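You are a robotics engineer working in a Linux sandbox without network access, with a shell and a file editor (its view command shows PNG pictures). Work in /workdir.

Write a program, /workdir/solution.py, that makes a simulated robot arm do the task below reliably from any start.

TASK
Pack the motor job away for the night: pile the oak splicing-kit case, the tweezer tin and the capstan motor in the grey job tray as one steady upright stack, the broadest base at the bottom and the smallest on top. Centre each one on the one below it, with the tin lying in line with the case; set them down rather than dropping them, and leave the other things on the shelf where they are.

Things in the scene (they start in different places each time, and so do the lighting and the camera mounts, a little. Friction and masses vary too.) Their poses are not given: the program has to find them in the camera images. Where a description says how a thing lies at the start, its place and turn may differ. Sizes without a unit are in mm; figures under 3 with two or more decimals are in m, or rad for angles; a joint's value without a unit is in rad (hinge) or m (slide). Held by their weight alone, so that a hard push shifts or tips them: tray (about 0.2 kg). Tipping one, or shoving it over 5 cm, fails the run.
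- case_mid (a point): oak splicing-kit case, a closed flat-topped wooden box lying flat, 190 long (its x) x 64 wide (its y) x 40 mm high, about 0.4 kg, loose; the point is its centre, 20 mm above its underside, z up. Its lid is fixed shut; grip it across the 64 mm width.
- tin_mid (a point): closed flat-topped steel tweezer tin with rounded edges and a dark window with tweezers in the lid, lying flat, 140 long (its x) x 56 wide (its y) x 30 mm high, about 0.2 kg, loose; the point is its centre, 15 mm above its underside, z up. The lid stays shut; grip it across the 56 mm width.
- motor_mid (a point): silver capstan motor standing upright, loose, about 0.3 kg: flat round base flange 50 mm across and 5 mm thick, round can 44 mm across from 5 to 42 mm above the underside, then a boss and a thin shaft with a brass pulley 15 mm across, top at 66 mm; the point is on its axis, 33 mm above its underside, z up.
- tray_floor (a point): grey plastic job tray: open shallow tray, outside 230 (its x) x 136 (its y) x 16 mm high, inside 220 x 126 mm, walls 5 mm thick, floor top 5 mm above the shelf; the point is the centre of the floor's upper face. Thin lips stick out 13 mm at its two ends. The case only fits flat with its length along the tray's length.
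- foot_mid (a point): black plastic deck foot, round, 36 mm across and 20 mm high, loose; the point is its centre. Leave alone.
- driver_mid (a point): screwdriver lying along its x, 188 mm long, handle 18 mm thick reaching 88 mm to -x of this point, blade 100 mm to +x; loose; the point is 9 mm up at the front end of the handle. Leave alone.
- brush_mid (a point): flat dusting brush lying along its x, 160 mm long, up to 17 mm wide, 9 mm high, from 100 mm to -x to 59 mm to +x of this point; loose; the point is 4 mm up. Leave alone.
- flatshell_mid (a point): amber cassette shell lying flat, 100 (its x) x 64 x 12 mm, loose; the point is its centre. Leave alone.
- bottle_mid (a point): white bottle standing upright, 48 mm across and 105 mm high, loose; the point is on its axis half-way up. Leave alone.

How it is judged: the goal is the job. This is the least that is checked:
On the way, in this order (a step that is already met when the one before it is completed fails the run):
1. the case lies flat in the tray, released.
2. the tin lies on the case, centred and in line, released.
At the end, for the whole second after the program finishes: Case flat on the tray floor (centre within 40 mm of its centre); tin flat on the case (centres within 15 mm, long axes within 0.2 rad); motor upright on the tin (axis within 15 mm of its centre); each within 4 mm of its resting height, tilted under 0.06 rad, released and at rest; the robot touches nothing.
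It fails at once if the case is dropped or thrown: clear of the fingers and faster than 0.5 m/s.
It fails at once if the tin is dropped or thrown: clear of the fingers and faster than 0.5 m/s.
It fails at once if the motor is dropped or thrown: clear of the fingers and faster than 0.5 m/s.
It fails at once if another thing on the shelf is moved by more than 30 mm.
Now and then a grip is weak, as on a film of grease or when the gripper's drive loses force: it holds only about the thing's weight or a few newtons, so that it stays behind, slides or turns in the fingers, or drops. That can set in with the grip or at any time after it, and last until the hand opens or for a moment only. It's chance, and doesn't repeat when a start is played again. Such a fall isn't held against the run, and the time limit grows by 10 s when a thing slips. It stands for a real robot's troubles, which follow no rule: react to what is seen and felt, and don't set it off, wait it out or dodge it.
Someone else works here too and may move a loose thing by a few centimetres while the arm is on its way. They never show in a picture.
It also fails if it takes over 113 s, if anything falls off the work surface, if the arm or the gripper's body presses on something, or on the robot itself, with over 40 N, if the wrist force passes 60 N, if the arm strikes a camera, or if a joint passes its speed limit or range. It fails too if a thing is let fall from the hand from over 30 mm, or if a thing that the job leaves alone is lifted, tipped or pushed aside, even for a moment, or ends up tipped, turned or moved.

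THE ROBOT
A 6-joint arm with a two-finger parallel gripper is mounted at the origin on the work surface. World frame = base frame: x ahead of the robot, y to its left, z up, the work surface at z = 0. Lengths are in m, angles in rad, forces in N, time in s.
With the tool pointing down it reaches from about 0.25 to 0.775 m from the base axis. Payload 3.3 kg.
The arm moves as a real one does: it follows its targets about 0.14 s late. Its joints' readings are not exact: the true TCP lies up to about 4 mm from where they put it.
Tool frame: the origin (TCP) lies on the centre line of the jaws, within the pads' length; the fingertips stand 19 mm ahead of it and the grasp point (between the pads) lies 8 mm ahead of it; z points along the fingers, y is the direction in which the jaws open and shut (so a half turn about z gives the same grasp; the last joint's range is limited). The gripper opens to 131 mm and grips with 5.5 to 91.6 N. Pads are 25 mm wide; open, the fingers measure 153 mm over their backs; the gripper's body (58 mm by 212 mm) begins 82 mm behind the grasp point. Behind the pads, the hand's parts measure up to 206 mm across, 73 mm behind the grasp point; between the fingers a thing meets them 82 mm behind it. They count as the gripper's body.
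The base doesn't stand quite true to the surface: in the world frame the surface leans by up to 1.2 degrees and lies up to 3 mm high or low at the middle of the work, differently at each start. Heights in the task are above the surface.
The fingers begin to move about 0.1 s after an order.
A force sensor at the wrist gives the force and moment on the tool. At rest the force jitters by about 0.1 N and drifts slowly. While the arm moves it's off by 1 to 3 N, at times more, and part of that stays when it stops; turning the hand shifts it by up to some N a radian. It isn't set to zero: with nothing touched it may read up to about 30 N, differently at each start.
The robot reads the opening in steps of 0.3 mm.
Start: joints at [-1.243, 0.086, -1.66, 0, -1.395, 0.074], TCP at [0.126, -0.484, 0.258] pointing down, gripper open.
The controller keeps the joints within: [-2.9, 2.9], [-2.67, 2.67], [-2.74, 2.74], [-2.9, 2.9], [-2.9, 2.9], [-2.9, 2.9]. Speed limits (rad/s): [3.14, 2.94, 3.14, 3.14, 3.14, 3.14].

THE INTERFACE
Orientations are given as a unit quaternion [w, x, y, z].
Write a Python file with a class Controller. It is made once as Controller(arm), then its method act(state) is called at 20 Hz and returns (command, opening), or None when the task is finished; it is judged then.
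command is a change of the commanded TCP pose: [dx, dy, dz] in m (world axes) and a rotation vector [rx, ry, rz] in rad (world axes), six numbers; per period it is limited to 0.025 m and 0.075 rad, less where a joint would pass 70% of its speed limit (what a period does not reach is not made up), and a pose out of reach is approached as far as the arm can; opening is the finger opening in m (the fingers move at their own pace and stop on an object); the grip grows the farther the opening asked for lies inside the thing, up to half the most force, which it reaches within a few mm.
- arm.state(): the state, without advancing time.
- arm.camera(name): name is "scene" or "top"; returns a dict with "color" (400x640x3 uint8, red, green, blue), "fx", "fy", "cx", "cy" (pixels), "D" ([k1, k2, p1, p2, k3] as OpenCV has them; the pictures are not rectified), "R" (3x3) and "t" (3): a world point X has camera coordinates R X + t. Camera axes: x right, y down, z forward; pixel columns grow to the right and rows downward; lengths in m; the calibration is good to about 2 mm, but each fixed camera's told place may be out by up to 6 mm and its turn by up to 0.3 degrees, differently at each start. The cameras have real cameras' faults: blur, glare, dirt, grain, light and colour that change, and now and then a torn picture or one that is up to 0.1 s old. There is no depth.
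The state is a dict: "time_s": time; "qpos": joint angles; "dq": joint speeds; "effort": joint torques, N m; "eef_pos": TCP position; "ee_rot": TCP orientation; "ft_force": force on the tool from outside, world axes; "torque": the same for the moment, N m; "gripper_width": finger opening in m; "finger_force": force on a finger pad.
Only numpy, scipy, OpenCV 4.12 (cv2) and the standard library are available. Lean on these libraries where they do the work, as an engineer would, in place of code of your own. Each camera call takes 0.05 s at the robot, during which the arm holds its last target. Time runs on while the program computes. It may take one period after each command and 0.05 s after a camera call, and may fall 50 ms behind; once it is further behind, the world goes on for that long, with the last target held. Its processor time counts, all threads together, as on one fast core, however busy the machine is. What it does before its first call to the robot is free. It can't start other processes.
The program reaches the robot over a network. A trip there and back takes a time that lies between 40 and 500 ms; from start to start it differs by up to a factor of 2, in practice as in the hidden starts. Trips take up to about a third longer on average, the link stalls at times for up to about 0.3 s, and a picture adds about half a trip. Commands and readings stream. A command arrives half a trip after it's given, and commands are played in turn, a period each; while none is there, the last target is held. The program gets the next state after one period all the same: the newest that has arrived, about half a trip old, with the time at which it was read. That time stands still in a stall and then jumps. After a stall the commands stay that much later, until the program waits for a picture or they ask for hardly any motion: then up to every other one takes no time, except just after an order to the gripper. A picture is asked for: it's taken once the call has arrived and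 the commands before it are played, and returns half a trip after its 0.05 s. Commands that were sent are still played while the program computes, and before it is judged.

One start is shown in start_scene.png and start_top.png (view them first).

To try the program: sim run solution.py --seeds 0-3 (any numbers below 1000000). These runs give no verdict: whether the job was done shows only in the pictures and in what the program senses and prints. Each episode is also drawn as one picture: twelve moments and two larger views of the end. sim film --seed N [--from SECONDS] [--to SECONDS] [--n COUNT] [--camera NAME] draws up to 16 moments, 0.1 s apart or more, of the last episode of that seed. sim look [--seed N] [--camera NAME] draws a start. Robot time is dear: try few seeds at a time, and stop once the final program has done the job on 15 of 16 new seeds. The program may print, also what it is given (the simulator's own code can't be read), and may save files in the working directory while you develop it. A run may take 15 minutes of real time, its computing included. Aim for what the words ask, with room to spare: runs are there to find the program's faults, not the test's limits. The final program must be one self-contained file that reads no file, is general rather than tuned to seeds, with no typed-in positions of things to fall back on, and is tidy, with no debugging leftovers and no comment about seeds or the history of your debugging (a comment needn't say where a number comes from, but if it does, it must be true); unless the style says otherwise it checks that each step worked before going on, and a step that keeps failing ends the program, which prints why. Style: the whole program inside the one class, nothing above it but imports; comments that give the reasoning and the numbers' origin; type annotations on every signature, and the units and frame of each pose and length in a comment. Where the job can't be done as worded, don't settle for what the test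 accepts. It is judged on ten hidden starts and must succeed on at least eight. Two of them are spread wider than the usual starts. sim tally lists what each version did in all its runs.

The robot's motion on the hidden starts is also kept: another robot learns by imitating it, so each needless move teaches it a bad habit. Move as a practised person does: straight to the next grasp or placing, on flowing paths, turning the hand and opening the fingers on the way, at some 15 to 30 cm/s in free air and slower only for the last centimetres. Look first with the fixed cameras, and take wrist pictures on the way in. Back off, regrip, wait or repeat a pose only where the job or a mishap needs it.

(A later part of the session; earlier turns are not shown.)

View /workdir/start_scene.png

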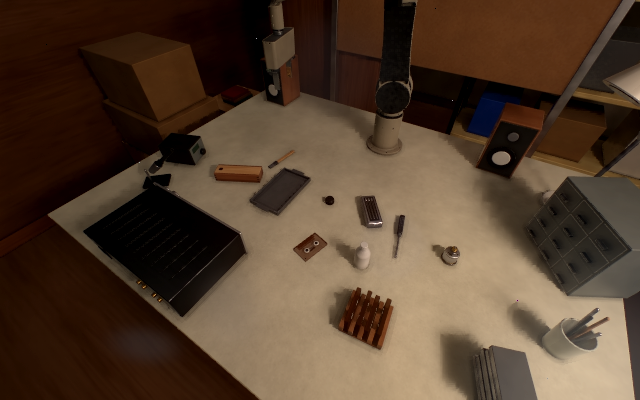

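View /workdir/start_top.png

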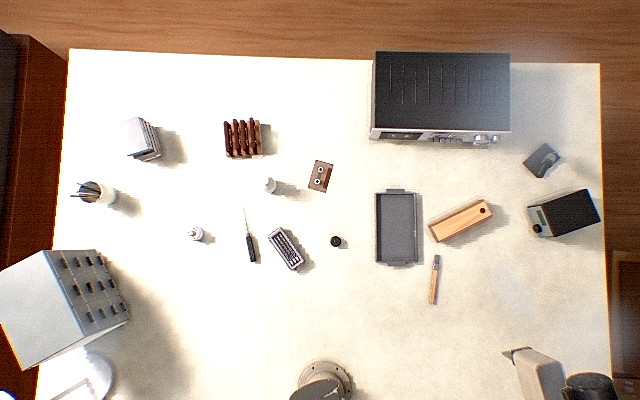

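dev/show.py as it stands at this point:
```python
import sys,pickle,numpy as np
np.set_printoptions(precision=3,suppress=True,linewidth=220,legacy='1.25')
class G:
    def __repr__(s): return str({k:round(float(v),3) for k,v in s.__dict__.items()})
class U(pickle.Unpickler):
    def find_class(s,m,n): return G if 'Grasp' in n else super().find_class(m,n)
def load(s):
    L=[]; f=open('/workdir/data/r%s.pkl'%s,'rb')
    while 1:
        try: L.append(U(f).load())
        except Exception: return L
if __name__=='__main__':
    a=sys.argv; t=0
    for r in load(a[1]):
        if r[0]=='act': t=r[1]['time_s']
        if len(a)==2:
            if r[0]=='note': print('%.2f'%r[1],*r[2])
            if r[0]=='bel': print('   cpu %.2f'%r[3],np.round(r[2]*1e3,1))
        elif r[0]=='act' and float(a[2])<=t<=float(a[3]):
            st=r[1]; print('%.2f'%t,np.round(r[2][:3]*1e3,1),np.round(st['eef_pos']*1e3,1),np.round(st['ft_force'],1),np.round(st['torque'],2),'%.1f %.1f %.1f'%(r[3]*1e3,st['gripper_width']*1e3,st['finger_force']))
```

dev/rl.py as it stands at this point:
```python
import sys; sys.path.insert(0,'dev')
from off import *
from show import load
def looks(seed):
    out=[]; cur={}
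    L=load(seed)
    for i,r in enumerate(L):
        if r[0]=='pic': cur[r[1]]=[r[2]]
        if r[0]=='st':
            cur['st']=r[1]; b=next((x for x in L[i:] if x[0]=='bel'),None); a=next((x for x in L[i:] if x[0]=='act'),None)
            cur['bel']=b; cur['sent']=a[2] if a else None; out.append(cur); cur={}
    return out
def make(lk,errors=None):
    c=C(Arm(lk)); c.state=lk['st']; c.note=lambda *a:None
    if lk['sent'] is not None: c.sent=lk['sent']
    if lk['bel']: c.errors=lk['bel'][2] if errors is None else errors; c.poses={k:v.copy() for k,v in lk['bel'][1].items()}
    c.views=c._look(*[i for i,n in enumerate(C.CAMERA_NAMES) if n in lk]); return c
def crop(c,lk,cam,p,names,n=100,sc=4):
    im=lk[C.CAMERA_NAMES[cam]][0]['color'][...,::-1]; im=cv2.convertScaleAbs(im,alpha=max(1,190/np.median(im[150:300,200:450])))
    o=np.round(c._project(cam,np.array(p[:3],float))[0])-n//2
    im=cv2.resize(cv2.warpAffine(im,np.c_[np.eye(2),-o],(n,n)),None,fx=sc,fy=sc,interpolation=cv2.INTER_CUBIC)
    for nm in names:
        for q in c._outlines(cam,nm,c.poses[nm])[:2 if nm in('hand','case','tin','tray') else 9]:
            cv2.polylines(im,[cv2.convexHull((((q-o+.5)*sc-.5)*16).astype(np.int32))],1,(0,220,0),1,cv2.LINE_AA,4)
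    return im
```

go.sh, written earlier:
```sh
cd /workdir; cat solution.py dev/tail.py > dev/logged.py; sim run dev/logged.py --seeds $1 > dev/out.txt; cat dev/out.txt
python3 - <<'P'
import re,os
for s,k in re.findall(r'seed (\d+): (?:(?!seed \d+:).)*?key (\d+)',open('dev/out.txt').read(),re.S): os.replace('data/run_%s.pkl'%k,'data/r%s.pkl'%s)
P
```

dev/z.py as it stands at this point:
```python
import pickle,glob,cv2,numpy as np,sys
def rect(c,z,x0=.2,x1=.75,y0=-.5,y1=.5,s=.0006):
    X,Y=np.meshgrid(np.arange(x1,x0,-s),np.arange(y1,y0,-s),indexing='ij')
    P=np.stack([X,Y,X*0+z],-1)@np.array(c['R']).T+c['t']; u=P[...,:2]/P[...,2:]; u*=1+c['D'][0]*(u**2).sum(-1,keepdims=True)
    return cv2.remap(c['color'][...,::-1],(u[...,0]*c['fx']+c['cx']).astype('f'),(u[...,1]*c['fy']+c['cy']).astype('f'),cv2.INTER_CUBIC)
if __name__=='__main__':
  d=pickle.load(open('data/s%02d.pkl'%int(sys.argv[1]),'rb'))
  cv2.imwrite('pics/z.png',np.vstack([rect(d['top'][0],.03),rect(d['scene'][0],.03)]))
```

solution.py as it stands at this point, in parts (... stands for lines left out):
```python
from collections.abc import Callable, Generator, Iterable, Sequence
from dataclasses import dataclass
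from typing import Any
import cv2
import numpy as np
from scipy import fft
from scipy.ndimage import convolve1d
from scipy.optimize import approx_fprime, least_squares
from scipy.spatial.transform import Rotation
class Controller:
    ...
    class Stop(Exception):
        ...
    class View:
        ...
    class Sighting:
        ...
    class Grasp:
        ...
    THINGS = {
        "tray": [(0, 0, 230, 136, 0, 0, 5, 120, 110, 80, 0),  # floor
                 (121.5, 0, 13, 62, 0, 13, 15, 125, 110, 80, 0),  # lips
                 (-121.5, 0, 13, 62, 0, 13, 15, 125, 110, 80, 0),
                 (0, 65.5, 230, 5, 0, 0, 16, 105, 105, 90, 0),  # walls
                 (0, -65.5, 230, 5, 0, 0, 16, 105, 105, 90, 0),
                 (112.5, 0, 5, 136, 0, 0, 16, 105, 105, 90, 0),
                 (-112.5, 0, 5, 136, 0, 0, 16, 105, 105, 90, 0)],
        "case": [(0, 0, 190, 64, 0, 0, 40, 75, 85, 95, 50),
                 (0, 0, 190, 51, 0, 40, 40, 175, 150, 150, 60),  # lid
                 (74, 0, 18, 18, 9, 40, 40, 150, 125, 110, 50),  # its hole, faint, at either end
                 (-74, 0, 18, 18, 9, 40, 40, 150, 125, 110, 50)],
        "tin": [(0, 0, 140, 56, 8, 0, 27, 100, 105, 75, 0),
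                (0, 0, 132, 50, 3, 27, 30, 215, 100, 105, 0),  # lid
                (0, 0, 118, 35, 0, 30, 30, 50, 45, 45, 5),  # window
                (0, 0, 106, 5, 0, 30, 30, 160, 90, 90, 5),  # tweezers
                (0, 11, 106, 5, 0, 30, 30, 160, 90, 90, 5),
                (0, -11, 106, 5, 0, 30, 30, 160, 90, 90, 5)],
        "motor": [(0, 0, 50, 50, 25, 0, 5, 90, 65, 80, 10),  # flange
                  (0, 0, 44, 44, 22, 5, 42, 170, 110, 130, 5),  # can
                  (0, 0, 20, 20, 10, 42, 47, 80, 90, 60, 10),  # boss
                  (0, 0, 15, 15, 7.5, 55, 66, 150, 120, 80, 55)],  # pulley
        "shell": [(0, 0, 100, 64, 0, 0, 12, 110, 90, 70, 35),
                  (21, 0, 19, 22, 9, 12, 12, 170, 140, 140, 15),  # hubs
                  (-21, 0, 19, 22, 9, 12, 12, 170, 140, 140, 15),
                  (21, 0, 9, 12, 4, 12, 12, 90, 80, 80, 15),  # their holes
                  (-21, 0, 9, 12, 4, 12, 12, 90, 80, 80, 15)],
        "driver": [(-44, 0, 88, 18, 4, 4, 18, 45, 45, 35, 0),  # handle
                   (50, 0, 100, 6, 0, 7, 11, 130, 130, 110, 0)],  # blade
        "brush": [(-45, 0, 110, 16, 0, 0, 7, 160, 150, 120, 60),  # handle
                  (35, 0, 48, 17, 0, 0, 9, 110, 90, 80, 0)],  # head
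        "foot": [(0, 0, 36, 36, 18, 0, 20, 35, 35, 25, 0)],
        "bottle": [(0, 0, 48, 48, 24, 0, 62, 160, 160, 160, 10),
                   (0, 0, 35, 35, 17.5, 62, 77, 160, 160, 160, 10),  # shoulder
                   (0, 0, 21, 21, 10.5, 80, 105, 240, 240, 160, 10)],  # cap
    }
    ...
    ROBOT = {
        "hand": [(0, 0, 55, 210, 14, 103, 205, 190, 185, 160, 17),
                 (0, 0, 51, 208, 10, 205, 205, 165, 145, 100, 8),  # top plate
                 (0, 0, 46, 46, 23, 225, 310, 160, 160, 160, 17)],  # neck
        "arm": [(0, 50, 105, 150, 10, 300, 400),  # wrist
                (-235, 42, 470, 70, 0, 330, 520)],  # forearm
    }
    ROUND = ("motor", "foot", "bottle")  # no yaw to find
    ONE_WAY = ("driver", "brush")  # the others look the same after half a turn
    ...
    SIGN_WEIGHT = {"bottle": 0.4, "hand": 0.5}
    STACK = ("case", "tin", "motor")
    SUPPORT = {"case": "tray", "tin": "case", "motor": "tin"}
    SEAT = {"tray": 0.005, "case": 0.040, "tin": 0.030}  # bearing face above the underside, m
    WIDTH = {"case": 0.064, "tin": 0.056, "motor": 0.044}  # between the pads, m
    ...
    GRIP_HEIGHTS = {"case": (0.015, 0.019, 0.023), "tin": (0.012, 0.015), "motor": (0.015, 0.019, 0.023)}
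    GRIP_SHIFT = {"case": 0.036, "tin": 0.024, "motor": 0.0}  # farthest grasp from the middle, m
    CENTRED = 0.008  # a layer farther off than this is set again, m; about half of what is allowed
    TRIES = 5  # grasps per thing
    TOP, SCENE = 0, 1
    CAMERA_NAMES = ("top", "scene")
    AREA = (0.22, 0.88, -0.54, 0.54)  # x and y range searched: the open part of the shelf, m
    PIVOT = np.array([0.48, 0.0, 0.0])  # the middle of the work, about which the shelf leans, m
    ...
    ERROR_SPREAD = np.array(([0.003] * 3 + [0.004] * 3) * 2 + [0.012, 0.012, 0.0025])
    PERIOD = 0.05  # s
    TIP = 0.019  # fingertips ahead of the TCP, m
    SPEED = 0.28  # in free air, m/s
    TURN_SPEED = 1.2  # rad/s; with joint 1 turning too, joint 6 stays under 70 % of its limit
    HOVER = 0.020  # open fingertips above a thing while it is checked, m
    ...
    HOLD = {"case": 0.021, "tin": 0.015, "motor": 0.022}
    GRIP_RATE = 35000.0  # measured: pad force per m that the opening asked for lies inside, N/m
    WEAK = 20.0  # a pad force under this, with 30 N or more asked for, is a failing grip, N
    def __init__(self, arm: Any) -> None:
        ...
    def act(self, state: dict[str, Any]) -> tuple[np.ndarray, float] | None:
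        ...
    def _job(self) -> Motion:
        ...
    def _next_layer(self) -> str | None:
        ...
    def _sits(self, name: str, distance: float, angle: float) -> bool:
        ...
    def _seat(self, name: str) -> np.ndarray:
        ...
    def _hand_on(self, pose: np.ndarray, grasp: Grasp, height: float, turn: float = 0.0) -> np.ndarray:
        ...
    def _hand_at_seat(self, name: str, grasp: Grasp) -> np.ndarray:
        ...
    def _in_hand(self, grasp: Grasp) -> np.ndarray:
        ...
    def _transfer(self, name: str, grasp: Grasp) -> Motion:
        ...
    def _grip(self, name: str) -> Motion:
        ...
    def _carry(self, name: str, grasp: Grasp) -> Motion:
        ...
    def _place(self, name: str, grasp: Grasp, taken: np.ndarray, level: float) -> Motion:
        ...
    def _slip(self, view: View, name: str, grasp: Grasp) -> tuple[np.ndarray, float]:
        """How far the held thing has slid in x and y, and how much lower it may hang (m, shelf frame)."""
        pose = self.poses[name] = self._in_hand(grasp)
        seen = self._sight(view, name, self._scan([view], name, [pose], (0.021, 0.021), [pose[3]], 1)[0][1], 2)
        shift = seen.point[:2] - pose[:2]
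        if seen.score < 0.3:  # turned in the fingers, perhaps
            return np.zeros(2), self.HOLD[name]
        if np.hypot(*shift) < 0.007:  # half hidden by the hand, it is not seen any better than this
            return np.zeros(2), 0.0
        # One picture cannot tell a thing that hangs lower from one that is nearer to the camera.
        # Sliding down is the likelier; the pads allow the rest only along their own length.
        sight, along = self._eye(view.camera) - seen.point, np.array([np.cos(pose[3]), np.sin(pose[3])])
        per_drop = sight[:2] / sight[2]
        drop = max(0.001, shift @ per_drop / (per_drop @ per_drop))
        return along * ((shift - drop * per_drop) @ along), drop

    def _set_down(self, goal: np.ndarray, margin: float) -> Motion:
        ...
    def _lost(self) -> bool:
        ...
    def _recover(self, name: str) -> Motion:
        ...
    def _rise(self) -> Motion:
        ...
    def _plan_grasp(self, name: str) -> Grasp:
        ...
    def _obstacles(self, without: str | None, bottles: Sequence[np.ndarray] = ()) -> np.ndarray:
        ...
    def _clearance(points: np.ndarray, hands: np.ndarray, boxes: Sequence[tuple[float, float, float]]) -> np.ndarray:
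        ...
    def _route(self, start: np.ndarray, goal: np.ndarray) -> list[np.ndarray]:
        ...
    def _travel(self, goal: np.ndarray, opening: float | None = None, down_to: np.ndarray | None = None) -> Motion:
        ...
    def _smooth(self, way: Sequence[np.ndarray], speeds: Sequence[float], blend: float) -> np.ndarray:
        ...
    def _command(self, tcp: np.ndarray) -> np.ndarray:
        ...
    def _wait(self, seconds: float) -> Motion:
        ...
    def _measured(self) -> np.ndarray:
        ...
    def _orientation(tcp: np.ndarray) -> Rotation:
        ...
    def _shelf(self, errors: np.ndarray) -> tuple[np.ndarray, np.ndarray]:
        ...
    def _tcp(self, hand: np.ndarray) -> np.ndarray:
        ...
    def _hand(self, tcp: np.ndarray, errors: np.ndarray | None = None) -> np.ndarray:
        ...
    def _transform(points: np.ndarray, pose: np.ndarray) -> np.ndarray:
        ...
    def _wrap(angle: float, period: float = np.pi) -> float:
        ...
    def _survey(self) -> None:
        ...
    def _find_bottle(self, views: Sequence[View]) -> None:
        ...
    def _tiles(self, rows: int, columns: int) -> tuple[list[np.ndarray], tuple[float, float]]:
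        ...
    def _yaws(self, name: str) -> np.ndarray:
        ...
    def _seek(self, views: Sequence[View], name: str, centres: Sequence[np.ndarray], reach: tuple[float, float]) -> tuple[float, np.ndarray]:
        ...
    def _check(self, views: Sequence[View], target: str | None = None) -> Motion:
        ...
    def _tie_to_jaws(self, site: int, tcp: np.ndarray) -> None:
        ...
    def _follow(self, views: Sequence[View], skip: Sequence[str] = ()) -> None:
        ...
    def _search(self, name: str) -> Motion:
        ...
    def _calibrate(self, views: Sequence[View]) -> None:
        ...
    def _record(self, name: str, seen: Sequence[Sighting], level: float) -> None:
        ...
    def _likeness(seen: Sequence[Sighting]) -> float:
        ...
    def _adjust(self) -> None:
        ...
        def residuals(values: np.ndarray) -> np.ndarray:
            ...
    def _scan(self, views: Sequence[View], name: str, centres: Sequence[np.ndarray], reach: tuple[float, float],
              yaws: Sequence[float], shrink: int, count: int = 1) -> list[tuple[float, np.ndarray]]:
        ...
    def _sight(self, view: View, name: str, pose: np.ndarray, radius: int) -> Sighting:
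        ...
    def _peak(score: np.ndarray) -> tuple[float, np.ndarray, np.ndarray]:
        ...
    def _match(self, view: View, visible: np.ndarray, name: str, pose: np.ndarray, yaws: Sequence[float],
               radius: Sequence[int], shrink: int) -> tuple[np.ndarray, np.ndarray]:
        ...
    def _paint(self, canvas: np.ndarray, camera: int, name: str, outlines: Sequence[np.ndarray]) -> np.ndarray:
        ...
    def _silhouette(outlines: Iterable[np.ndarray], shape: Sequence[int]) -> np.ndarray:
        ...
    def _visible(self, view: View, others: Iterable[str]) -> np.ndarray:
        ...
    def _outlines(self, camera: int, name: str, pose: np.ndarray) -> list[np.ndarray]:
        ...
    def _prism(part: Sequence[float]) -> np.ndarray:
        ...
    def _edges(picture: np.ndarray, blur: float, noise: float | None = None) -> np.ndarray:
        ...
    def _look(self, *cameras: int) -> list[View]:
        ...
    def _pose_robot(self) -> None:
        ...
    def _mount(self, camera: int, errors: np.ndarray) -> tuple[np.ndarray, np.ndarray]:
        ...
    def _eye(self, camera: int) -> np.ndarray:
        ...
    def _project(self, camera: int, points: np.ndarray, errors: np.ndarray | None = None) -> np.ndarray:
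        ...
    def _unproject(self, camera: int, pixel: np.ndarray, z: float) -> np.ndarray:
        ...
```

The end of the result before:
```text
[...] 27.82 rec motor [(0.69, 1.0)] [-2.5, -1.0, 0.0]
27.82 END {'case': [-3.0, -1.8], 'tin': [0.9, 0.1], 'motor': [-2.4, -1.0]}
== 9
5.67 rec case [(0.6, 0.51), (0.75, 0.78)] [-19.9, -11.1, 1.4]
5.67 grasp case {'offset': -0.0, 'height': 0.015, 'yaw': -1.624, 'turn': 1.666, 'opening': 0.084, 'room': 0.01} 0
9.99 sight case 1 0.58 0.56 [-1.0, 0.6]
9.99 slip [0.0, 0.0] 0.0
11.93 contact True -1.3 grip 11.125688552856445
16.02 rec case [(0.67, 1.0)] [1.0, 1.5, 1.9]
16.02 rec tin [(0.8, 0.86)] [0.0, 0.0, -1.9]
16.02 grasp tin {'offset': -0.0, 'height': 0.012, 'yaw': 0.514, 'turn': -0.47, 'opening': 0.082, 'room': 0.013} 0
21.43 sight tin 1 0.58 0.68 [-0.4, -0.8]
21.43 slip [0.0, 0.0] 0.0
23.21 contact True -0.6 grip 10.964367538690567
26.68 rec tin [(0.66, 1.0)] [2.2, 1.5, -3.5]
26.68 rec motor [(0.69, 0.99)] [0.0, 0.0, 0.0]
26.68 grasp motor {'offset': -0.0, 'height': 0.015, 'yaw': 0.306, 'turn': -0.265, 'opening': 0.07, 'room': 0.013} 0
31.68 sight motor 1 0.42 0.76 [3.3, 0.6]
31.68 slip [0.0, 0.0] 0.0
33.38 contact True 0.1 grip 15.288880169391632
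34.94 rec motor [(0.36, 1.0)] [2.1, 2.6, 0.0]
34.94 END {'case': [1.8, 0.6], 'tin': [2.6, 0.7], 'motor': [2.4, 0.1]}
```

```bash
cd /workdir; sed -i 's/np.hypot(\*shift) < 0.007/np.hypot(*shift) < 0.008/' solution.py; ls pics | grep _7.png; cp $(ls -t pics/film_*_7.png | head -1) pics/a.png; bash dev/go.sh 10-21 | grep -v -e drawn -e printed -e key; for s in $(seq 10 21); do echo == $s; python3 dev/show.py $s | grep -E "END|contact|SEARCH|rec (tray|bottle|foot|driver|brush|shell)" | cut -c1-100 | tr '\n' '|'; echo; done
```

View /workdir/pics/a.png

```text
film_21_7.png
film_22_7.png
film_38_7.png
part_0_7.png
seed 10: ran (32.5 s, 2.92 s of it while the program computed)
  peaks (forces smoothed over 0.04 s; joint_speed as a share of its limit): {'wrist_N': 16.78, 'joint_speed': 0.29}
    The grip on the tin is weak; gripping again.
    Done: the case, the tin and the motor are stacked in the tray.
seed 11: ran (31.42 s, 3.42 s of it while the program computed)
  peaks (forces smoothed over 0.04 s; joint_speed as a share of its limit): {'wrist_N': 12.3, 'joint_speed': 0.43}
    Done: the case, the tin and the motor are stacked in the tray.
seed 12: ran (32.51 s, 3.2 s of it while the program computed)
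  peaks (forces smoothed over 0.04 s; joint_speed as a share of its limit): {'wrist_N': 19.35, 'joint_speed': 0.27}
    Done: the case, the tin and the motor are stacked in the tray.
seed 13: ran (37.48 s, 3.38 s of it while the program computed)
  peaks (forces smoothed over 0.04 s; joint_speed as a share of its limit): {'wrist_N': 16.21, 'joint_speed': 0.29}; upsets: ['case was moved 32 mm at 4.9 s']
    Done: the case, the tin and the motor are stacked in the tray.
seed 14: ran (30.57 s, 1.89 s of it while the program computed)
  peaks (forces smoothed over 0.04 s; joint_speed as a share of its limit): {'wrist_N': 20.87, 'joint_speed': 0.34}
    Done: the case, the tin and the motor are stacked in the tray.
seed 15: ran (40.38 s, 2.86 s of it while the program computed)
  peaks (forces smoothed over 0.04 s; joint_speed as a share of its limit): {'wrist_N': 21.42, 'joint_speed': 0.45}
    The case got away from the fingers; looking for it.
    Done: the case, the tin and the motor are stacked in the tray.
seed 16: ran (29.9 s, 2.63 s of it while the program computed)
  peaks (forces smoothed over 0.04 s; joint_speed as a share of its limit): {'wrist_N': 19.04, 'joint_speed': 0.26}; upsets: ['case was moved 20 mm at 3.3 s']
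    Done: the case, the tin and the motor are stacked in the tray.
seed 17: ran (35.24 s, 2.33 s of it while the program computed)
  peaks (forces smoothed over 0.04 s; joint_speed as a share of its limit): {'wrist_N': 16.39, 'joint_speed': 0.22}
    Done: the case, the tin and the motor are stacked in the tray.
seed 18: ran (33.32 s, 2.26 s of it while the program computed)
  peaks (forces smoothed over 0.04 s; joint_speed as a share of its limit): {'wrist_N': 16.87, 'joint_speed': 0.21}; upsets: ['case was moved 35 mm at 3.7 s']
    Done: the case, the tin and the motor are stacked in the tray.
seed 19: ran (33.66 s, 3.58 s of it while the program computed)
  peaks (forces smoothed over 0.04 s; joint_speed as a share of its limit): {'wrist_N': 18.43, 'joint_speed': 0.26}
    Done: the case, the tin and the motor are stacked in the tray.
seed 20: ran (35.95 s, 2.91 s of it while the program computed)
  peaks (forces smoothed over 0.04 s; joint_speed as a share of its limit): {'wrist_N': 15.85, 'joint_speed': 0.52}; upsets: ['case was moved 26 mm at 4.6 s']
    Done: the case, the tin and the motor are stacked in the tray.
seed 21: ran (30.56 s, 2.83 s of it while the program computed)
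  peaks (forces smoothed over 0.04 s; joint_speed as a share of its limit): {'wrist_N': 11.93, 'joint_speed': 0.31}
    Done: the case, the tin and the motor are stacked in the tray.
12 run
== 10
11.63 contact True 1.2 grip 11.755725145339966|19.56 contact True 3.1 grip 11.08371913433075|29.34 contact True 1.0 grip 15.30106008052826|30.98 END {'case': [-0.6, 2.1], 'tin': [-3.1, 0.4], 'motor': [2.5, 1.6]}|
== 11
13.11 contact True 3.0 grip 10.756596475839615|21.07 contact True 1.0 grip 11.205469965934753|28.37 contact True 0.4 grip 15.292624980211258|29.94 END {'case': [-1.2, -1.9], 'tin': [-1.0, 0.3], 'motor': [1.7, 0.9]}|
== 12
13.43 contact True 0.4 grip 11.057867109775543|21.86 contact True 0.1 grip 19.531538486480713|29.43 contact True 0.5 grip 15.282467007637024|31.01 END {'case': [-0.9, -2.2], 'tin': [0.4, -0.7], 'motor': [-1.8, -1.6]}|
== 13
12.27 contact True 4.1 grip 9.990298300981522|23.00 contact True -1.9 grip 12.651993334293365|34.34 contact True -1.3 grip 15.315329879522324|35.92 END {'case': [-1.7, 1.2], 'tin': [2.1, 0.3], 'motor': [3.0, -0.0]}|
== 14
10.07 contact True -0.1 grip 10.809928178787231|17.79 contact True 1.2 grip 11.343353390693665|27.47 contact True -0.2 grip 15.247385501861572|29.07 END {'case': [-0.7, 0.7], 'tin': [-1.8, -0.2], 'motor': [1.5, 0.3]}|
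== 15
10.76 SEARCH case|19.76 contact True -0.5 grip 10.062377750873566|27.32 contact True 1.1 grip 10.827936083078384|37.02 contact True 1.6 grip 15.24489775300026|38.84 END {'case': [1.6, -0.4], 'tin': [-0.7, 0.1], 'motor': [2.9, 1.0]}|
== 16
10.68 contact True 0.6 grip 10.801432728767395|19.46 contact True 2.6 grip 10.898036062717438|26.84 contact True 0.9 grip 15.288999080657959|28.41 END {'case': [5.4, -1.3], 'tin': [-2.0, -0.6], 'motor': [-0.2, -0.4]}|
== 17
11.28 contact True 0.1 grip 10.358112305402756|22.41 contact True -0.9 grip 10.56216225028038|32.12 contact True 0.9 grip 15.317960679531097|33.74 END {'case': [-0.5, -1.5], 'tin': [-1.3, -0.3], 'motor': [-2.3, -2.3]}|
== 18
12.48 contact True 1.9 grip 10.421840250492096|21.82 contact True 1.4 grip 14.070686995983124|30.13 contact True 0.9 grip 15.35424917936325|31.74 END {'case': [-1.1, 2.2], 'tin': [-1.1, 1.0], 'motor': [0.4, 0.4]}|
== 19
12.25 contact True 2.7 grip 10.86931586265564|22.82 contact True 1.9 grip 11.322407126426697|30.62 contact True 0.7 grip 15.31976580619812|32.18 END {'case': [-2.3, 1.0], 'tin': [-3.2, 0.9], 'motor': [-1.5, -0.0]}|
== 20
13.15 contact True 2.3 grip 9.879238307476044|21.52 contact True 1.0 grip 10.785884410142899|32.70 contact True 0.9 grip 15.261323153972626|34.42 END {'case': [-3.3, -5.2], 'tin': [0.4, -0.4], 'motor': [-1.4, -1.3]}|
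== 21
11.08 contact True 1.2 grip 9.904020577669144|18.35 contact True 1.5 grip 11.469468176364899|27.49 contact True 3.0 grip 15.264739841222763|29.03 END {'case': [1.0, -0.4], 'tin': [-2.5, -0.2], 'motor': [-2.1, -1.1]}|
```

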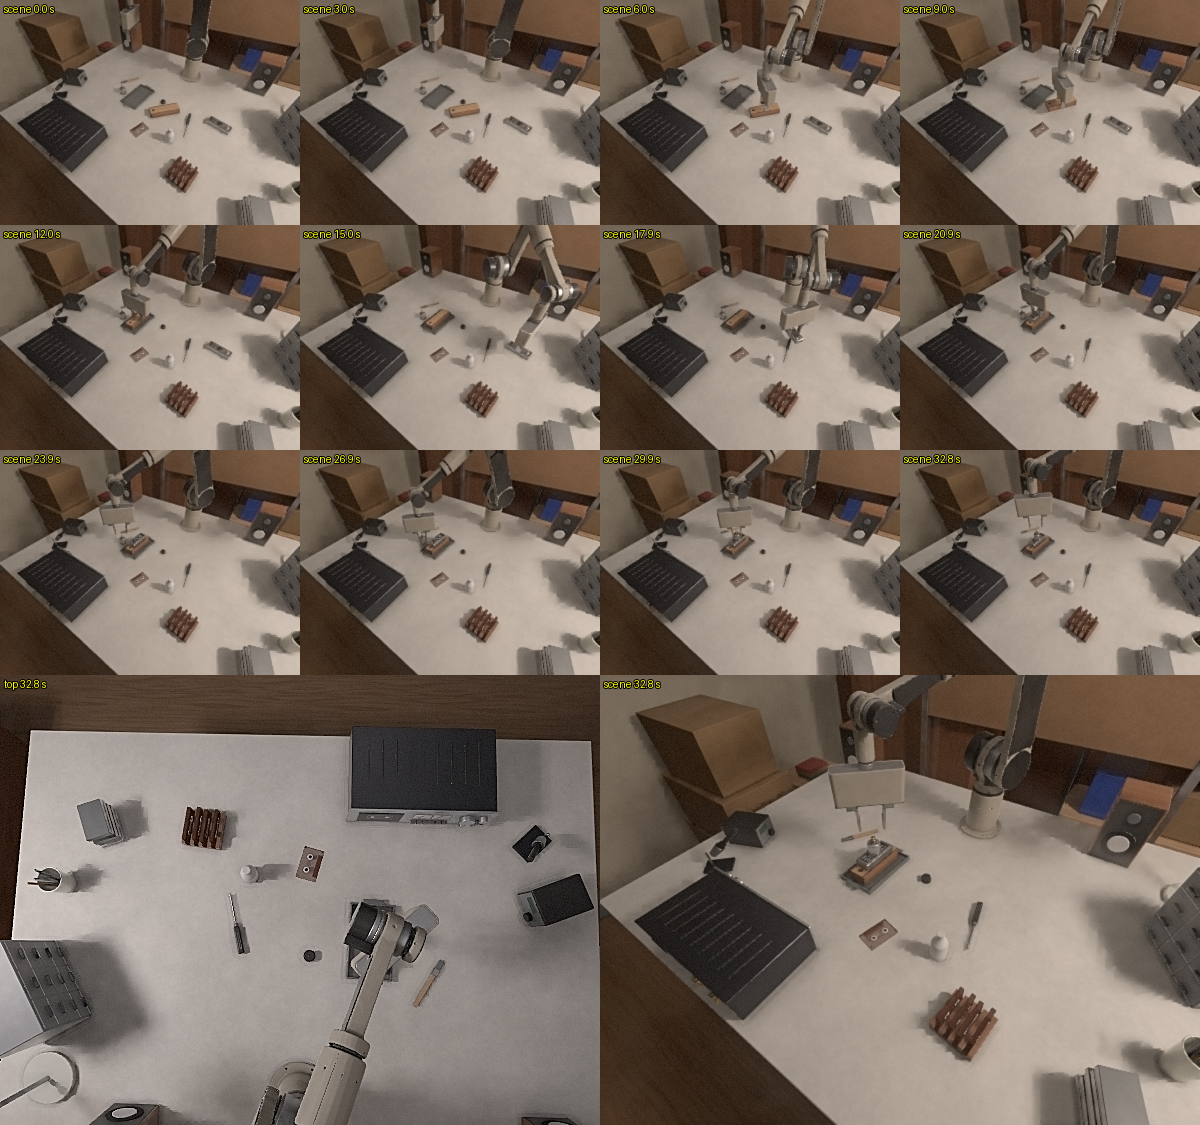

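```bash
cd /workdir; export OPENBLAS_NUM_THREADS=1; cat > dev/audit.py <<'E'
import sys; sys.path.insert(0,'dev')
from rl import *
from multiprocessing import Pool
def f(s):
    LK=looks(s); first=[l for l in LK if 'top' in l][0]; c0=make(first,LK[-1]['bel'][2]); c1=make(LK[-1]); out=[]
    for n in('tray','shell','driver','brush','foot','bottle'):
        if n not in c1.poses: out.append(n+':missing'); continue
        a=c0._sight(c0.views[-1],n,c1.poses[n],4); b=c1._sight(c1.views[-1],n,c1.poses[n],4)
        d=1e3*np.hypot(*(a.point-b.point)[:2])
        out.append('%s %.1f%s'%(n,d,'' if d<1.5 and min(a.score,b.score)>.3 else '(%.2f,%.2f,sh%.1f,dyaw%.2f)'%(a.score,b.score,b.share,a.yaw-b.yaw)))
    A=[r for r in load(s) if r[0]=='act']; g=[r[2] for r in load(s) if r[0]=='note' and r[2][0]=='grasp']
    p=c1.poses['case']; im=crop(c1,LK[-1],1,p[:3]+[0,0,.05],[],80,5); cv2.putText(im,str(s),(5,25),0,.8,(255,0,0),2)
    return s,' '.join(out)+' room '+str([eval(x[2])['room'] for x in g])+' off '+str([eval(x[2])['offset'] for x in g]),im
R=Pool(4).map(f,sys.argv[1:])
for r in R: print(r[0],r[1])
ims=[r[2] for r in R]
while len(ims)%6 and len(ims)>4: ims.append(ims[0]*0)
cv2.imwrite('pics/z.png',np.vstack([np.hstack(ims[i:i+6]) for i in range(0,len(ims),6)]))
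E
python3 dev/audit.py $(seq 4 21); python3 dev/show.py 15 7.3 9.6 | cut -c1-130;  python3 dev/show.py 20 | head -30; python3 dev/show.py 16 | head -24
```

View /workdir/pics/z.png

```text
4 tray 2.3(0.62,0.67,sh0.8,dyaw-0.01) shell 0.0 driver 1.4 brush 0.3 foot 0.2 bottle 0.1 room [0.01, 0.013, 0.013] off [-0.0, -0.0, -0.0]
5 tray 0.4 shell 0.2 driver 0.2 brush 0.4 foot 3.0(0.77,0.81,sh1.0,dyaw0.00) bottle 0.5 room [0.01, 0.013, 0.013] off [-0.0, -0.0, -0.0]
6 tray 1.0 shell 0.1 driver 0.4 brush 0.3 foot 1.1 bottle 0.3 room [0.01, 0.013, 0.013] off [-0.0, -0.0, -0.0]
7 tray 1.3 shell 0.1 driver 0.3 brush 0.3 foot 1.9(0.78,0.78,sh1.0,dyaw0.00) bottle 0.1 room [0.01, 0.013, 0.012] off [-0.0, -0.0, -0.0]
8 tray 2.7(0.66,0.63,sh0.7,dyaw-0.04) shell 0.0 driver 0.4 brush 0.0 foot 0.8 bottle 0.1 room [0.01, 0.013, 0.013] off [-0.0, -0.0, -0.0]
9 tray 1.8(0.60,0.64,sh0.9,dyaw0.01) shell 0.0 driver 0.1 brush 0.0 foot 0.1 bottle 0.1 room [0.01, 0.013, 0.013] off [-0.0, -0.0, -0.0]
10 tray 4.1(0.63,0.63,sh0.7,dyaw-0.03) shell 0.1 driver 0.2 brush 0.2 foot 0.5 bottle 0.2 room [0.01, 0.013, 0.013] off [-0.0, -0.0, -0.0]
11 tray 0.5 shell 0.1 driver 0.2 brush 1.4 foot 0.0 bottle 0.1 room [0.01, 0.013, 0.013] off [-0.0, -0.0, -0.0]
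12 tray 0.5 shell 0.0 driver 0.6 brush 0.3 foot 0.1 bottle 0.3 room [0.011, 0.013, 0.012] off [-0.0, -0.0, -0.0]
13 tray 1.3 shell 0.0 driver 0.3 brush 0.0 foot 0.2 bottle 0.1 room [0.01, 0.013, 0.013] off [-0.0, -0.0, -0.0]
14 tray 0.3 shell 0.1 driver 0.1 brush 0.2 foot 0.2 bottle 0.6 room [0.01, 0.013, 0.013] off [-0.0, -0.0, -0.0]
15 tray 0.5 shell 0.0 driver 0.1 brush 0.3 foot 0.2 bottle 0.1 room [0.01, 0.01, 0.013, 0.013] off [-0.0, -0.0, -0.0, -0.0]
16 tray 0.1 shell 0.0 driver 0.2 brush 0.2 foot 0.0 bottle 0.2 room [0.01, 0.013, 0.013] off [-0.0, -0.0, -0.0]
17 tray 0.8 shell 0.0 driver 0.7 brush 0.3 foot 0.0 bottle 0.1 room [0.01, 0.013, 0.013] off [-0.0, -0.0, -0.0]
18 tray 2.2(0.63,0.65,sh0.8,dyaw0.01) shell 0.1 driver 0.1 brush 0.0 foot 0.1 bottle 0.4 room [0.01, 0.013, 0.013] off [-0.0, -0.0, -0.0]
19 tray 1.8(0.66,0.66,sh0.8,dyaw-0.01) shell 0.0 driver 0.4 brush 0.2 foot 0.1 bottle 0.1 room [0.01, 0.013, 0.013] off [-0.0, -0.0, -0.0]
20 tray 0.5 shell 0.1 driver 0.2 brush 0.1 foot 0.0 bottle 0.1 room [0.01, 0.013, 0.013] off [-0.0, -0.0, -0.0]
21 tray 0.7 shell 0.1 driver 0.1 brush 0.6 foot 0.1 bottle 0.0 room [0.01, 0.013, 0.013] off [-0.0, -0.0, -0.0]
7.53 [565.3 390.5  82.4] [565.2 390.2  83.5] [-1.3 -1.   2.8] [-0.04 -0.08 -0.04] 84.0 84.0 0.0
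7.58 [565.3 390.6  81.1] [565.2 390.2  83.5] [-1.3 -1.1  2.6] [-0.04 -0.08 -0.06] 84.0 84.0 0.0
7.63 [565.4 390.7  78.6] [565.2 390.2  83.5] [-1.3 -1.1  2.8] [-0.04 -0.08 -0.05] 84.0 84.0 0.0
7.68 [565.5 390.8  74.9] [565.2 390.2  83.5] [-1.3 -1.1  2.8] [-0.03 -0.09 -0.06] 84.0 84.0 0.0
7.71 [565.6 390.9  70.2] [565.3 390.2  83.5] [-1.2 -1.1  2.7] [-0.04 -0.08 -0.06] 84.0 84.0 0.0
7.76 [565.7 391.   64.7] [565.3 390.2  83.5] [-1.2 -1.1  2.7] [-0.04 -0.08 -0.04] 84.0 84.0 0.0
7.83 [565.8 391.1  58.8] [565.2 390.2  83.5] [-1.3 -1.1  2.8] [-0.04 -0.08 -0.05] 84.0 84.0 0.0
7.88 [565.9 391.2  53. ] [565.2 390.2  83.4] [-1.  -1.2  2.8] [-0.03 -0.09 -0.04] 84.0 84.0 0.0
7.93 [565.9 391.2  47.7] [565.2 390.1  83. ] [-1.4 -1.3  2.6] [-0.04 -0.08 -0.05] 84.0 84.0 0.0
7.97 [565.9 391.3  43.3] [565.1 390.1  82.6] [-1.7 -0.8  2.4] [-0.03 -0.08 -0.05] 84.0 84.0 0.0
8.02 [566.  391.3  40.1] [564.8 389.9  81.5] [-1.7 -0.5  2.9] [-0.03 -0.1  -0.06] 84.0 84.0 0.0
8.07 [566.  391.3  38. ] [565.  390.   79.8] [-2.  -0.8  3.8] [-0.07 -0.05 -0.04] 84.0 84.0 0.0
8.12 [566.  391.3  36.9] [566.2 390.9  76.7] [-2.1 -0.1  2.4] [-0.05 -0.1  -0.05] 84.0 84.0 0.0
8.18 [566.  391.3  36.4] [566.9 391.5  73.9] [-1.4 -0.4  4.3] [-0.03 -0.11 -0.04] 84.0 84.0 0.0
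8.22 [566.  391.3  36.4] [567.2 391.9  70.2] [-1.1 -0.8  3.6] [-0.03 -0.1  -0.04] 84.0 84.0 0.0
8.28 [566.  391.3  36.4] [567.1 392.   65.2] [-1.6 -1.3  3. ] [-0.03 -0.1  -0.06] 54.0 84.0 0.0
8.32 [566.  391.3  36.4] [566.8 391.8  59.4] [-2.8 -0.4  2.1] [-0.03 -0.09 -0.05] 54.0 84.0 0.0
8.38 [566.  391.3  36.4] [566.2 391.4  52.3] [-2.1 -1.3  1.6] [-0.04 -0.07 -0.04] 54.0 84.0 0.0
8.43 [566.  391.3  36.4] [565.8 391.   46.8] [-2.2 -1.4  1.8] [-0.03 -0.08 -0.05] 54.0 84.0 0.0
8.48 [566.  391.3  36.4] [565.5 390.8  42.5] [-1.1 -1.7  1.8] [-0.04 -0.07 -0.04] 54.0 84.0 0.0
8.53 [566.  391.3  36.4] [565.4 390.7  39.8] [-1.8 -1.8  1.7] [-0.05 -0.07 -0.05] 54.0 84.0 0.0
8.58 [566.  391.3  36.4] [565.4 390.7  37.6] [-1.8 -1.   1.7] [-0.05 -0.08 -0.05] 54.0 84.0 0.0
8.63 [566.  391.3  36.4] [565.6 390.9  36.9] [-1.3 -0.5  2.2] [-0.05 -0.07 -0.04] 54.0 84.0 0.0
8.67 [566.  391.3  36.4] [565.8 391.   36.8] [-1.6 -0.7  2.1] [-0.04 -0.09 -0.05] 54.0 81.2 0.0
8.72 [566.  391.3  36.4] [565.9 391.1  36.8] [-1.4 -0.7  2.3] [-0.04 -0.09 -0.04] 54.0 73.0 0.0
8.78 [566.  391.3  36.5] [566.  391.2  36.8] [-1.1 -0.3  4.2] [ 0.07 -0.01 -0.04] 54.0 63.7 45.8
8.82 [566.  391.3  37.2] [566.  391.2  36.8] [-1.7 -0.9  4.1] [-0.11  0.15 -0.04] 54.0 63.7 45.8
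8.87 [566.  391.3  39. ] [566.  391.2  36.8] [-1.7 -0.9  4.3] [-0.1   0.16 -0.04] 54.0 63.7 45.8
8.93 [565.9 391.3  42.2] [566.  391.2  36.8] [-1.7 -1.   4.2] [-0.1   0.15 -0.06] 54.0 63.7 45.8
8.96 [565.9 391.2  47. ] [566.  391.2  36.8] [-2.1 -1.   4.1] [-0.11  0.22 -0.01] 54.0 63.7 45.8
9.01 [565.8 391.1  53.2] [566.  391.2  36.8] [-2.  -1.1  4.1] [-0.14  0.24  0.01] 54.0 63.7 34.8
9.08 [565.6 390.4  60.1] [566.  391.2  36.8] [-1.8 -0.8  4.6] [-0.1   0.22  0.  ] 54.0 63.7 33.6
9.12 [565.1 388.5  66.9] [566.  391.2  36.8] [-1.2 -0.5  5.5] [-0.02  0.12  0.02] 54.0 63.7 33.5
9.18 [564.1 384.5  72.7] [566.  391.2  36.8] [-1.3 -0.4  5.4] [-0.04  0.1   0.01] 54.0 63.7 33.5
9.18 [562.5 378.   77. ] [566.  391.2  36.8] [-1.3 -0.4  5.4] [-0.04  0.1   0.01] 54.0 63.7 33.5
9.18 [560.3 368.9  79.8] [566.  391.2  36.8] [-1.3 -0.4  5.4] [-0.04  0.1   0.01] 54.0 63.7 33.5
9.18 [557.6 357.6  81.4] [566.  391.2  36.8] [-1.3 -0.4  5.4] [-0.04  0.1   0.01] 54.0 63.7 33.5
9.18 [554.6 344.8  82.2] [566.  391.2  36.8] [-1.3 -0.4  5.4] [-0.04  0.1   0.01] 54.0 63.7 33.5
9.41 [551.3 331.4  82.5] [564.2 389.8  40.9] [-1.8 -0.9 -1.4] [-0.03 -0.08 -0.06] 54.0 63.7 33.5
9.47 [548.1 317.8  82.8] [563.5 389.2  46. ] [-2.2 -1.5 -0.8] [-0.09  0.08 -0.04] 54.0 63.7 33.5
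9.52 [544.8 304.2  83. ] [563.9 389.6  48.7] [-1.6 -0.7  0.6] [-0.08  0.01 -0.06] 54.0 63.7 33.5
9.57 [541.5 290.5  83.1] [564.7 390.2  51. ] [-2.  -1.5 -0.2] [-0.07 -0.03 -0.05] 54.0 63.7 33.5
0.64 new tray [(0.55, 1.0), (0.8, 1.0)] [411.8, -424.3, 0.0]
0.64 new case [(0.66, 1.0), (0.74, 1.0)] [417.5, 113.2, 0.0]
0.64 new shell [(0.62, 1.0), (0.71, 1.0)] [686.0, -16.2, 0.0]
0.64 new brush [(0.63, 1.0), (0.82, 1.0)] [456.5, -255.4, 0.0]
0.64 new driver [(0.77, 1.0), (0.63, 1.0)] [611.7, 92.0, 0.0]
0.64 new tin [(0.67, 1.0), (0.76, 1.0)] [571.5, -100.8, 0.0]
0.64 new foot [(0.8, 1.0), (0.79, 1.0)] [467.8, -15.6, 0.0]
0.64 new motor [(0.57, 1.0), (0.64, 1.0)] [549.7, 280.8, 0.0]
0.64 new bottle [(0.38, 1.0), (0.35, 1.0)] [699.5, 184.1, 0.0]
   cpu 9.49 [  0.2   0.5  -1.5   0.1  -0.3  -1.1  -1.1   0.7   1.5   0.3   1.1   1.4 -11.6 -11.   -0.2]
6.32 sight hand 0 0.4 0.38 [2.1, -6.7]
6.32 sight hand 1 0.65 0.91 [-1.7, -6.4]
6.32 rec case [(0.51, 0.33), (0.66, 0.75)] [-21.3, 16.0, -0.4]
6.32 grasp case {'offset': -0.0, 'height': 0.015, 'yaw': 0.791, 'turn': -0.795, 'opening': 0.084, 'room': 0.01} 0
   cpu 0.70 [  0.    2.4  -1.9   2.7  -0.3  -1.8  -0.5  -0.5   0.9  -2.7  -1.    2.3 -11.7 -12.4  -1.1]
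11.53 sight hand 1 0.56 0.74 [-6.2, -3.4]
11.53 sight case 1 0.55 0.6 [-5.9, -4.5]
11.53 slip [0.0, 0.0] 0.0
   cpu 0.27 [ -0.3   2.5  -1.6   2.8   0.   -1.9   0.4  -0.6   2.7  -2.5  -1.1   2.3  -9.4 -12.3  -1.5]
13.15 contact True 2.3 grip 9.879238307476044
15.82 sight hand 1 0.36 0.65 [-1.9, -3.3]
15.82 rec case [(0.62, 0.95)] [-3.4, -5.3, 0.4]
15.82 rec tin [(0.76, 0.75)] [0.0, 0.0, 2.4]
15.82 grasp tin {'offset': -0.0, 'height': 0.012, 'yaw': -1.457, 'turn': 1.454, 'opening': 0.082, 'room': 0.013} 0
   cpu 0.24 [ -0.6   3.1  -1.1   3.1   0.3  -3.    0.4  -1.1   2.7  -2.4  -1.1   2.  -12.4 -12.8  -0.3]
19.86 sight hand 1 0.52 0.76 [-4.5, -2.7]
19.86 sight tin 1 0.6 0.57 [-2.3, -2.5]
19.86 slip [0.0, 0.0] 0.0
   cpu 0.15 [ -0.8   3.1  -0.8   3.2   0.4  -3.2   0.7  -1.2   3.4  -2.4  -1.2   1.9 -12.2 -13.1  -0.5]
21.52 contact True 1.0 grip 10.785884410142899
0.51 new tray [(0.43, 1.0), (0.79, 1.0)] [457.9, -100.5, 0.0]
0.51 new case [(0.68, 1.0), (0.79, 1.0)] [493.3, -343.0, 0.0]
0.51 new shell [(0.63, 1.0), (0.69, 1.0)] [706.9, 26.0, 0.0]
0.51 new brush [(0.71, 1.0), (0.82, 1.0)] [662.5, -289.8, 0.0]
0.51 new driver [(0.76, 1.0), (0.82, 1.0)] [530.1, 234.7, 0.0]
0.51 new tin [(0.66, 1.0), (0.76, 1.0)] [424.9, 398.5, 0.0]
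0.51 new foot [(0.79, 1.0), (0.8, 1.0)] [510.2, 0.9, 0.0]
0.51 new motor [(0.66, 1.0), (0.67, 1.0)] [546.0, 136.5, 0.0]
0.51 new bottle [(0.4, 1.0), (0.38, 1.0)] [695.9, 206.3, 0.0]
   cpu 2.08 [-0.3  2.3 -0.2  2.7  0.7 -0.9 -2.   1.2  0.1  1.7  4.1  0.9 -3.3  0.3 -1. ]
4.80 sight hand 0 0.09 0.05 [22.2, 10.8]
4.80 sight hand 1 0.65 0.72 [0.0, -1.2]
4.80 rec case [(0.65, 0.33), (0.74, 0.9)] [18.6, -4.8, -1.2]
4.80 grasp case {'offset': -0.0, 'height': 0.015, 'yaw': -1.2, 'turn': 1.177, 'opening': 0.084, 'room': 0.01} 0
   cpu 0.82 [-0.1  2.5 -0.2  3.1  0.6 -1.  -1.8  0.8 -0.1  1.2  4.   0.7 -4.   1.  -1.1]
8.82 sight hand 1 0.68 0.88 [-3.2, -3.6]
8.82 sight case 1 0.67 0.53 [-6.2, -7.6]
8.82 slip [-6.9, 0.2] 1.0
   cpu 0.25 [-0.5  3.  -0.3  3.7  1.1 -1.3 -1.6  1.  -0.6  0.7  2.6  1.6 -4.4  1.  -1.7]
10.68 contact True 0.6 grip 10.801432728767395
13.82 sight hand 1 0.53 0.9 [4.1, 3.0]
13.82 rec case [(0.75, 1.0)] [4.3, -3.1, 7.8]
13.82 rec tin [(0.73, 0.76)] [0.0, 0.0, 0.4]
13.82 grasp tin {'offset': -0.0, 'height': 0.012, 'yaw': 1.139, 'turn': -1.155, 'opening': 0.082, 'room': 0.013} 0
```

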